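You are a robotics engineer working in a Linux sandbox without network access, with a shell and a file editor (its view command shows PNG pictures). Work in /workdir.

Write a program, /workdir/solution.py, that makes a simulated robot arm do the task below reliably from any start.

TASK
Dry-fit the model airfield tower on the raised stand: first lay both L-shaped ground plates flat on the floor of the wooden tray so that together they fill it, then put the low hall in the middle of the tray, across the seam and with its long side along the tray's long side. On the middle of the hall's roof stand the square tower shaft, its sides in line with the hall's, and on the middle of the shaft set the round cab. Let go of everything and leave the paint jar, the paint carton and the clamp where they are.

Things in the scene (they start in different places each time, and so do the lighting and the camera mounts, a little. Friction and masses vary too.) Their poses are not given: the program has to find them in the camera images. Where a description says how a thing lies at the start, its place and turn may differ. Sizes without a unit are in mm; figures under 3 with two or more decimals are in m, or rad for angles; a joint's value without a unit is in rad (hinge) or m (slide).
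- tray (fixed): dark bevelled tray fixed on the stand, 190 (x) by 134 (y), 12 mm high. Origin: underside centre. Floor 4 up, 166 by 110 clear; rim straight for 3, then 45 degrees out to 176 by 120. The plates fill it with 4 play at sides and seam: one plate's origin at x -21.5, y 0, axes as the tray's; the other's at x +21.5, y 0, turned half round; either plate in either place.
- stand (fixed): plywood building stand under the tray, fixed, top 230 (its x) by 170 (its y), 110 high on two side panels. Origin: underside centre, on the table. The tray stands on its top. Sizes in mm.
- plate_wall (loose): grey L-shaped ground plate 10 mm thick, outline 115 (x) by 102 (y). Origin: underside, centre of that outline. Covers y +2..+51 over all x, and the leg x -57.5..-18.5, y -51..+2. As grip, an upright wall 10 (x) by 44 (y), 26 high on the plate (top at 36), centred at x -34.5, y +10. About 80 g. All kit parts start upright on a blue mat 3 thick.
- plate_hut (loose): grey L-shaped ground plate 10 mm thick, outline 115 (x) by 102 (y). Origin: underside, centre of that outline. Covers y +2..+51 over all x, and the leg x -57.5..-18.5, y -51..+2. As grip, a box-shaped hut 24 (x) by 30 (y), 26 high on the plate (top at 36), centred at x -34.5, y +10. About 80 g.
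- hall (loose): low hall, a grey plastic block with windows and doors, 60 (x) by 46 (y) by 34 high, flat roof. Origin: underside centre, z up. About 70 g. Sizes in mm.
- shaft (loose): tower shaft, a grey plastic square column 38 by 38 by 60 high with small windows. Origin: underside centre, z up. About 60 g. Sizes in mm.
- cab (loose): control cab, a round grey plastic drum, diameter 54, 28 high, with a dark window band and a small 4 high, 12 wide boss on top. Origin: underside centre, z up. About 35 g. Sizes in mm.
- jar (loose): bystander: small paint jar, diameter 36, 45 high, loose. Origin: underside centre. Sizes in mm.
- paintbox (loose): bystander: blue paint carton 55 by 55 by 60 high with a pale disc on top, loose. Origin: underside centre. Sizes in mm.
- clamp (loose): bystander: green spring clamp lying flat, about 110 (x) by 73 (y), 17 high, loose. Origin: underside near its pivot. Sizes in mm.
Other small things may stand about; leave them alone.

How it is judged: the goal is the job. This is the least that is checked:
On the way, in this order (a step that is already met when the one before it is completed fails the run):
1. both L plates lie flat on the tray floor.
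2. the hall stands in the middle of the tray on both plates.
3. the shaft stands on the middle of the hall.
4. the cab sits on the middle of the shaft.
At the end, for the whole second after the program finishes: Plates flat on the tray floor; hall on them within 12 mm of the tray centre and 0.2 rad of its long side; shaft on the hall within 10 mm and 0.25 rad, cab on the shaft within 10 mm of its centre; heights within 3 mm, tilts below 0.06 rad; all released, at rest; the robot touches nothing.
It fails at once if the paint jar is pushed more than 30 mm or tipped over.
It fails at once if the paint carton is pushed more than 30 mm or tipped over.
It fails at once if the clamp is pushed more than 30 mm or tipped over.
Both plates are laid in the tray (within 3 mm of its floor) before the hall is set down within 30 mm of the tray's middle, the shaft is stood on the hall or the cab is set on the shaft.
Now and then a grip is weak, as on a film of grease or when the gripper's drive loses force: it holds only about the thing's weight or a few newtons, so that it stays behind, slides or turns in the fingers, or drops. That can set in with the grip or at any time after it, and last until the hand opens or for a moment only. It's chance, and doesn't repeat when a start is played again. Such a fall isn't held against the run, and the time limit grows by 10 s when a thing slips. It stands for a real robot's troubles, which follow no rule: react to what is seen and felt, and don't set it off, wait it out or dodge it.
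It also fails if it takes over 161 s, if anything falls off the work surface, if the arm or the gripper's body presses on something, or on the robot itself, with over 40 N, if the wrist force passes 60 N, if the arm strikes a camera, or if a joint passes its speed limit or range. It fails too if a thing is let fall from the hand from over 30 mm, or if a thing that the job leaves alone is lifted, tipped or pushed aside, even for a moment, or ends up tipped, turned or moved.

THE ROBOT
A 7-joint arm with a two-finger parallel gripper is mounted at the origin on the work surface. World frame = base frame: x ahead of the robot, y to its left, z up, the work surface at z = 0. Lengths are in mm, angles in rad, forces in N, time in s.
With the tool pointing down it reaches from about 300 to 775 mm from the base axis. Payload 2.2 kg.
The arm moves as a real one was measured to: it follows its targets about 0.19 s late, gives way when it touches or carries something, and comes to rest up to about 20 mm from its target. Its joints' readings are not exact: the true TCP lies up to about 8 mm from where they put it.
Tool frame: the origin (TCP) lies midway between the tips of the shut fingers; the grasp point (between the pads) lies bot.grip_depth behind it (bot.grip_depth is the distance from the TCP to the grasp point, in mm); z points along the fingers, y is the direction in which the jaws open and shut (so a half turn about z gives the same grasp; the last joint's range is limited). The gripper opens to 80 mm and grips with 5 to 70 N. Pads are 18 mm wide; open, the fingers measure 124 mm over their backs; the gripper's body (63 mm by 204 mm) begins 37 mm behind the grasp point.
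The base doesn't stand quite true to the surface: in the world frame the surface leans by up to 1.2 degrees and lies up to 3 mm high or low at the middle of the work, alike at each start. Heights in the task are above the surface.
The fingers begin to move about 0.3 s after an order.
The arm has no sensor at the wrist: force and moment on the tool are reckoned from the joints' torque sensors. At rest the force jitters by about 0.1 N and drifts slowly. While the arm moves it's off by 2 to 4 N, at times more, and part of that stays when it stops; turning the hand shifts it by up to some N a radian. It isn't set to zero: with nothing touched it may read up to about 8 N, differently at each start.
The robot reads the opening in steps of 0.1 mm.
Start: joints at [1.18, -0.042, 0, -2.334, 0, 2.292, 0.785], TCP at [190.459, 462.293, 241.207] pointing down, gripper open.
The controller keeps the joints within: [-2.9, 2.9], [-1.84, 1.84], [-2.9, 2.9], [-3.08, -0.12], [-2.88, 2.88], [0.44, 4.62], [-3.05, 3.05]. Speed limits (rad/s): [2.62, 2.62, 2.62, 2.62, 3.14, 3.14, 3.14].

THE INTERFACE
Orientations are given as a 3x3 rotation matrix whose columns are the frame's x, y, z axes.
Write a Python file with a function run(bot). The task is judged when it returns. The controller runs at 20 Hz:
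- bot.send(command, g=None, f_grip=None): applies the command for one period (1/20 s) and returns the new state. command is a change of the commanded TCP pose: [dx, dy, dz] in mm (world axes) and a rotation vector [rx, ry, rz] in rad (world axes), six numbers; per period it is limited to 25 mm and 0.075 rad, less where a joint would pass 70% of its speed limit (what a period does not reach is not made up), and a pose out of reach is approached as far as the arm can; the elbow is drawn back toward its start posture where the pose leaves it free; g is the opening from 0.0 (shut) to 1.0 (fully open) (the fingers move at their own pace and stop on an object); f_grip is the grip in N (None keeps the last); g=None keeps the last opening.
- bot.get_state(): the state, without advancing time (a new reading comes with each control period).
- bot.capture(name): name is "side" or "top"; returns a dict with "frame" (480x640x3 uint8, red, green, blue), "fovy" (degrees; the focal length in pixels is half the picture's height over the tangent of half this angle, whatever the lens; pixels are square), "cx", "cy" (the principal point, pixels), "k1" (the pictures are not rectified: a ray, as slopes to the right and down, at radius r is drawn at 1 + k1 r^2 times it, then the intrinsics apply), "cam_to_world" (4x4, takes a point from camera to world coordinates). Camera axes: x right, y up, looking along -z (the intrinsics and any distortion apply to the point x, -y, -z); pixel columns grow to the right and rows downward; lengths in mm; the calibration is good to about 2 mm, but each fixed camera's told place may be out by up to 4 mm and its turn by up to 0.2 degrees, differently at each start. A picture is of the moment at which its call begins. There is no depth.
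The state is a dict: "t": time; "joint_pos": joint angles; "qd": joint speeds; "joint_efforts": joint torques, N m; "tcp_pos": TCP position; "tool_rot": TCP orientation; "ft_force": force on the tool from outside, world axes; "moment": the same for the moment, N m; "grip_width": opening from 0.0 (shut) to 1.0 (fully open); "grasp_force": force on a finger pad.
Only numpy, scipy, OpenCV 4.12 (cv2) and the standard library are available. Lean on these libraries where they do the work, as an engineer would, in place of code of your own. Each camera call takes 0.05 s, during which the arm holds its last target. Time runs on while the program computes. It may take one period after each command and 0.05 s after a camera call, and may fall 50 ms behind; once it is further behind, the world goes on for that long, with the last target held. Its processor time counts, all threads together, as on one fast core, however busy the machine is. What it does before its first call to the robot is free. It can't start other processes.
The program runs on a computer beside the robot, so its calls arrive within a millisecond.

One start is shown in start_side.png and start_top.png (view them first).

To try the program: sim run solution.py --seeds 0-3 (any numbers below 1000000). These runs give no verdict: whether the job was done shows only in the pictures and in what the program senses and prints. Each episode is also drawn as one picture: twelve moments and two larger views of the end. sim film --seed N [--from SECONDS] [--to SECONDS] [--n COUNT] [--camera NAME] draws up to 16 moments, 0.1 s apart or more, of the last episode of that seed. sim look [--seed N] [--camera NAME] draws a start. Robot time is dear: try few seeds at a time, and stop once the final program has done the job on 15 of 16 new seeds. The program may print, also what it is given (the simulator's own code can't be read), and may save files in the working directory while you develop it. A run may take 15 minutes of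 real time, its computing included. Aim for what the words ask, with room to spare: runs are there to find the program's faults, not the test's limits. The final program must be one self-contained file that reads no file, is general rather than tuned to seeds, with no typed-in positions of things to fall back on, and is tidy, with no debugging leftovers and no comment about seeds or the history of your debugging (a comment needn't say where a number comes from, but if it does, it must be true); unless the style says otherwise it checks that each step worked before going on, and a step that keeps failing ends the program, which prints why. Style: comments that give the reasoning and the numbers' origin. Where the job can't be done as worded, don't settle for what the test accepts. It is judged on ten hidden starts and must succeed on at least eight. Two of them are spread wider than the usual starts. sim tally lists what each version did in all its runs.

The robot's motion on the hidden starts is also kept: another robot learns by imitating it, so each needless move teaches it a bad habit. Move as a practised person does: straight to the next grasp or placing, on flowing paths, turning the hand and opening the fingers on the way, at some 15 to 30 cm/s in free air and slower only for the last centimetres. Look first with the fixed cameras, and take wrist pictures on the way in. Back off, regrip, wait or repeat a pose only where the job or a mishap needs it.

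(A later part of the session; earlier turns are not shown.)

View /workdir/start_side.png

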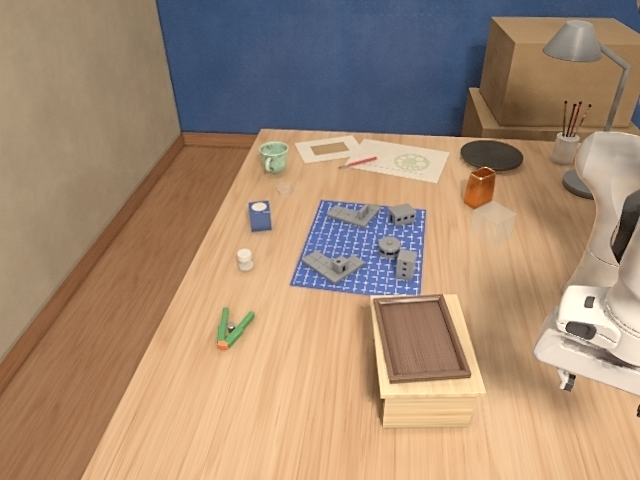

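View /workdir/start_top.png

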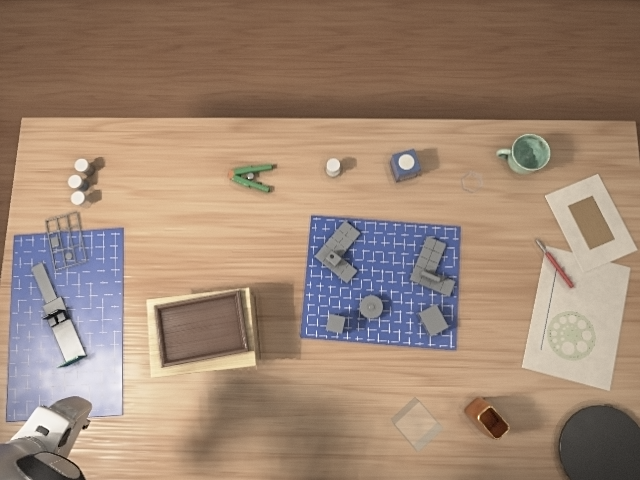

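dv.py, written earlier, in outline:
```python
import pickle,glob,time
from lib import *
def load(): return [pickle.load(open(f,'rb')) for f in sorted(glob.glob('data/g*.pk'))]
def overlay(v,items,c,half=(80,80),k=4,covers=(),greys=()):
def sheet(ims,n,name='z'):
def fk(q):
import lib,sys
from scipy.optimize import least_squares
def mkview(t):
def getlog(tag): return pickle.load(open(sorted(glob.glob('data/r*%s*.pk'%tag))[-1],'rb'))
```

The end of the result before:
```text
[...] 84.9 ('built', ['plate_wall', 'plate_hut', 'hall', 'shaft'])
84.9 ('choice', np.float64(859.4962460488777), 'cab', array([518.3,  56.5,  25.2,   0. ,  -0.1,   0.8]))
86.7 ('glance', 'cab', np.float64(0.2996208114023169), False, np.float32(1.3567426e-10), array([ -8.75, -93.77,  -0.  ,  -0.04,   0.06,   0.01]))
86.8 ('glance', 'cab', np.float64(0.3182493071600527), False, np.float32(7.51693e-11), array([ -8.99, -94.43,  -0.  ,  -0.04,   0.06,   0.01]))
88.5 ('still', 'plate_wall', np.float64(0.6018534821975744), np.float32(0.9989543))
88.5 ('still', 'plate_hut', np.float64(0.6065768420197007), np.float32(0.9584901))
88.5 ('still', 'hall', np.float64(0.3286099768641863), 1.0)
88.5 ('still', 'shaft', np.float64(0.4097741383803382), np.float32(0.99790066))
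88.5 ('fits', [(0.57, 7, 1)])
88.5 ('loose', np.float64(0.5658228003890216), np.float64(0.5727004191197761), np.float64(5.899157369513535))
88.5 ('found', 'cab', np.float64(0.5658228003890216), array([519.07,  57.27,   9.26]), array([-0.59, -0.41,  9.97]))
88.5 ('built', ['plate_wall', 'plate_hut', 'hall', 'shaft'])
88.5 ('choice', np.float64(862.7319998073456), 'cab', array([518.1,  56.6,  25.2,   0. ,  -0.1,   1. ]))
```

```bash
cd /workdir && cat pf2.py; python3 pf2.py 17715_264 21.9 28; python3 - <<'E'
from dv import *
for tag in ['16184_963','16186_186','16193_955','16207_53','16913_43','16916_324','16991_925','17284_925']:
    L=getlog(tag);print(tag)
    for t,n in L.get('notes',[]):
        if n[0]=='sight': print('  %.1f'%t,n[1],'%.2f'%n[2],n[3].round(1))
E
```

View /workdir/pics/z.png

```text
from dv import *
F=getlog(sys.argv[1])['fits']; sheet([fitpic(f) for f in F if float(sys.argv[2])<=f[0]<=float(sys.argv[3])][:25],5)
16184_963
  7.4 plate_wall 0.52 [ 0.7 -2.8  0.   0.  -0.   0.3]
  10.0 plate_wall 0.48 [-0.1 -1.5 -0.   0.  -0.  -0.1]
  17.2 plate_hut 0.40 [ 2.9 -3.8  0.   0.   0.  -0.3]
  18.9 plate_hut 0.43 [ 1.3 -2.1  0.  -0.1  0.   0.5]
  24.5 hall 0.39 [-1.  -1.4  0.   0.  -0.   0.3]
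  25.6 hall 0.38 [0.1 0.2 0.  0.  0.  0.3]
  32.6 shaft 0.48 [-0.4  1.4 -0.  -0.   0.   0.3]
  33.7 shaft 0.47 [ 0.4 -1.6  0.   0.   0.  -0.1]
  40.1 cab 0.46 [-1.9  0.7 -0.  -0.  -0.  -0. ]
  41.4 cab 0.44 [ 0.8 -1.8  0.   0.   0.  -0. ]
16186_186
  6.5 plate_wall 0.59 [ 4.4 -2.5  0.   0.   0.   0.3]
  9.2 plate_wall 0.55 [ 2.6 -5.   0.   0.  -0.  -0.2]
  16.5 plate_hut 0.46 [ 0.6 -5.3  0.   0.1  0.   0.2]
  19.2 plate_hut 0.41 [-0.7 -2.   0.   0.   0.  -0.1]
  26.7 hall 0.53 [ 1.4  0.6 -0.  -0.   0.   0.1]
  27.8 hall 0.40 [-0.2 -1.4  0.   0.  -0.   0.2]
  34.2 shaft 0.52 [ 0.1 -0.2  0.   0.  -0.  -0.1]
  35.2 shaft 0.49 [ 1.  -5.5  0.   0.  -0.  -0.3]
  41.4 cab 0.52 [ 0.5  2.  -0.   0.   0.   0. ]
  42.5 cab 0.51 [ 0.7 -3.7  0.   0.   0.   0. ]
16193_955
  7.2 plate_wall 0.51 [ 3.5  1.6 -0.   0.   0.  -0.4]
  9.8 plate_wall 0.54 [ 0.6 -2.5  0.  -0.  -0.   0.4]
  16.9 plate_hut 0.40 [-2.   1.6 -0.   0.   0.   0.4]
  18.6 plate_hut 0.42 [ 0.5  1.7 -0.   0.   0.  -0.2]
  24.8 hall 0.45 [-0.3  6.6 -0.  -0.   0.  -0.1]
  26.1 hall 0.46 [ 0.4 -0.4  0.  -0.  -0.   0. ]
  34.1 shaft 0.45 [-0.6  3.3 -0.  -0.   0.   0.1]
  35.2 shaft 0.42 [ 0.8 -3.   0.   0.   0.   0.1]
  42.4 cab 0.53 [-0.6  6.8 -0.   0.   0.   0. ]
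  43.7 cab 0.52 [ 0.6 -2.8  0.   0.   0.   0. ]
16207_53
  8.4 plate_wall 0.66 [ 0.2 -1.6  0.  -0.  -0.   0.4]
  11.0 plate_wall 0.64 [ 0.8 -0.2 -0.  -0.  -0.   0.1]
  18.5 plate_hut 0.51 [ 0.9 -2.8  0.  -0.   0.  -0.3]
  20.4 plate_hut 0.58 [ 1.5  1.4 -0.  -0.  -0.  -0.3]
  26.5 hall 0.50 [ 3.3 -5.5  0.   0.  -0.  -0.2]
  27.8 hall 0.51 [ 0.3  1.4 -0.   0.   0.   0.7]
  35.5 shaft 0.55 [ 3.3 -3.4  0.  -0.   0.   0. ]
  36.8 shaft 0.51 [ 0.6 -0.6  0.   0.   0.   0.2]
  43.3 cab 0.19 [-8.6 -7.5  0.   0.   0.   0. ]
  44.7 cab 0.26 [ 4.9 -2.3  0.   0.   0.   0. ]
16913_43
  7.0 plate_wall 0.60 [ 4.9 -5.2  0.   0.   0.   1.3]
  8.7 plate_wall 0.54 [ 1.4 -4.4  0.   0.  -0.  -0.9]
  16.1 plate_hut 0.49 [ 2.7 -4.8  0.   0.  -0.  -0.5]
  17.9 plate_hut 0.49 [-1.7 -0.2  0.   0.  -0.   0.2]
  24.8 hall 0.52 [ 0.4 -0.2  0.   0.  -0.   0. ]
  25.9 hall 0.50 [-0.7  2.  -0.   0.   0.   0.5]
  33.2 shaft 0.50 [-0.9 -2.4  0.   0.   0.  -0.1]
  34.2 shaft 0.51 [ 0.1 -2.2  0.   0.  -0.  -0. ]
  40.3 cab 0.55 [-0.9  1.9 -0.   0.  -0.   0. ]
  41.3 cab 0.47 [-0.1 -1.9  0.   0.   0.  -0. ]
16916_324
  7.3 plate_wall 0.54 [-2.1 -1.   0.   0.  -0.  -0.4]
  9.3 plate_wall 0.58 [ 0.5 -1.7  0.  -0.  -0.  -0.4]
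  16.8 plate_hut 0.41 [-1.6 -0.7  0.  -0.   0.  -0.3]
  18.5 plate_hut 0.47 [-0.1 -1.1  0.   0.   0.  -0.8]
  25.7 hall 0.46 [-0.7  1.8 -0.  -0.  -0.  -0. ]
  26.7 hall 0.52 [ 0.5 -1.6  0.  -0.  -0.  -0.1]
  32.9 shaft 0.47 [-0.3  2.8 -0.  -0.  -0.  -0.2]
  33.9 shaft 0.48 [ 0.4 -1.1 -0.   0.  -0.  -0.2]
  41.8 cab 0.51 [-1.1  0.3 -0.  -0.  -0.  -0. ]
  42.9 cab 0.47 [ 0.5 -1.1  0.  -0.  -0.   0. ]
16991_925
17284_925
  28.4 plate_wall 0.59 [ 1.5 -2.9  0.   0.  -0.  -0.7]
  29.9 plate_wall 0.43 [-0.4  0.9  0.  -0.   0.   0.4]
  56.8 plate_hut 0.51 [ 4.7 -1.9  0.   0.   0.   0.5]
  58.5 plate_hut 0.40 [-0.6  1.  -0.   0.   0.   0.6]
  65.1 hall 0.34 [  5.7   1.1 -14.7  -0.    0.   -1. ]
```

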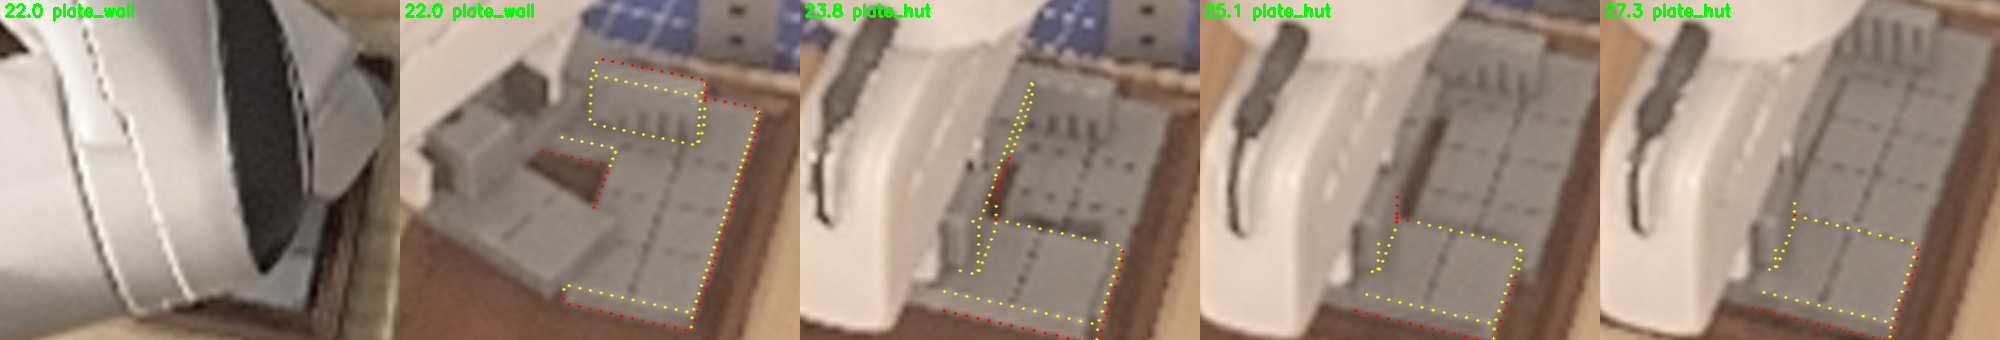

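```bash
cd /workdir && cat > s1.py <<'E'
from dv import *
ims=[]
for tag in ['16184_963','16186_186','16193_955','16207_53','16913_43','16916_324','17284_925','17715_264']:
    L=getlog(tag)
    ts=[t for t,n in L['notes'] if n[0]=='sight' and 'plate' in n[1]]
    for f in L['fits']:
        t,n,v,T,c,g,guess=f
        if t in ts[::2][:2]:
            v=mkview(v); c=[(ALL[a],b) for a,b in c]; g=[(ALL[a],b) for a,b in g]
            grid=[span(12,1.5),span(12,1.5),[0],[0],[0],span(.04,.02)]
            T1,s=search([v],n,guess,grid,c,g); T2,s2=refine([v],n,T1,np.array([6, 6, 0.1, 0.004, 0.004, 0.03]),c,g,guess)
            print(tag,'%.1f'%t,n,'yaw %.0f'%np.degrees(yaw_of(guess)),Edges(v,n,T2,0,c,g).count,'%.2f %.2f'%(s,s2),(difference(T2,guess)*[1,1,1,57,57,57]).round(1))
            if t==ts[2]: ims.append(fitpic((t,n,f[2],T2,f[4],f[5],guess)))
sheet(ims,4)
E
python3 s1.py
```

View /workdir/pics/z.png

```text
16184_963 7.4 plate_wall yaw -104 123 0.51 0.51 [ 1.  -3.   0.  -0.  -0.   0.2]
16184_963 17.2 plate_hut yaw 76 115 0.40 0.40 [ 2.9 -3.8  0.   0.   0.  -0.3]
16186_186 6.5 plate_wall yaw -102 137 0.56 0.59 [ 4.4 -2.5  0.   0.   0.   0.3]
16186_186 16.5 plate_hut yaw 76 167 0.46 0.46 [ 0.6 -5.3  0.   0.1  0.   0.2]
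16193_955 7.2 plate_wall yaw 85 177 0.49 0.51 [ 3.5  1.6 -0.   0.   0.  -0.4]
16193_955 16.9 plate_hut yaw -95 149 0.39 0.40 [-2.   1.6 -0.   0.   0.   0.4]
16207_53 8.4 plate_wall yaw -108 97 0.61 0.66 [ 0.2 -1.6  0.  -0.  -0.   0.4]
16207_53 18.5 plate_hut yaw 72 117 0.51 0.51 [ 0.9 -2.8  0.  -0.   0.  -0.3]
16913_43 7.0 plate_wall yaw -105 126 0.59 0.60 [ 4.9 -5.2  0.   0.   0.   1.3]
16913_43 16.1 plate_hut yaw 71 136 0.46 0.49 [ 2.7 -4.8  0.   0.  -0.  -0.5]
16916_324 7.3 plate_wall yaw 75 124 0.53 0.54 [-2.1 -1.   0.   0.  -0.  -0.4]
16916_324 16.8 plate_hut yaw -103 121 0.41 0.41 [-1.6 -0.7  0.  -0.   0.  -0.3]
17284_925 28.4 plate_wall yaw -81 111 0.59 0.59 [ 1.5 -2.9  0.   0.  -0.  -0.7]
17284_925 56.8 plate_hut yaw 100 153 0.48 0.51 [ 4.7 -1.9  0.   0.   0.   0.5]
17715_264 8.6 plate_wall yaw 82 131 0.44 0.47 [ 1.8 -7.5  0.   0.   0.  -0.3]
17715_264 23.8 plate_hut yaw -100 119 0.35 0.32 [-6.3 -5.5  0.   0.  -0.   1. ]
```

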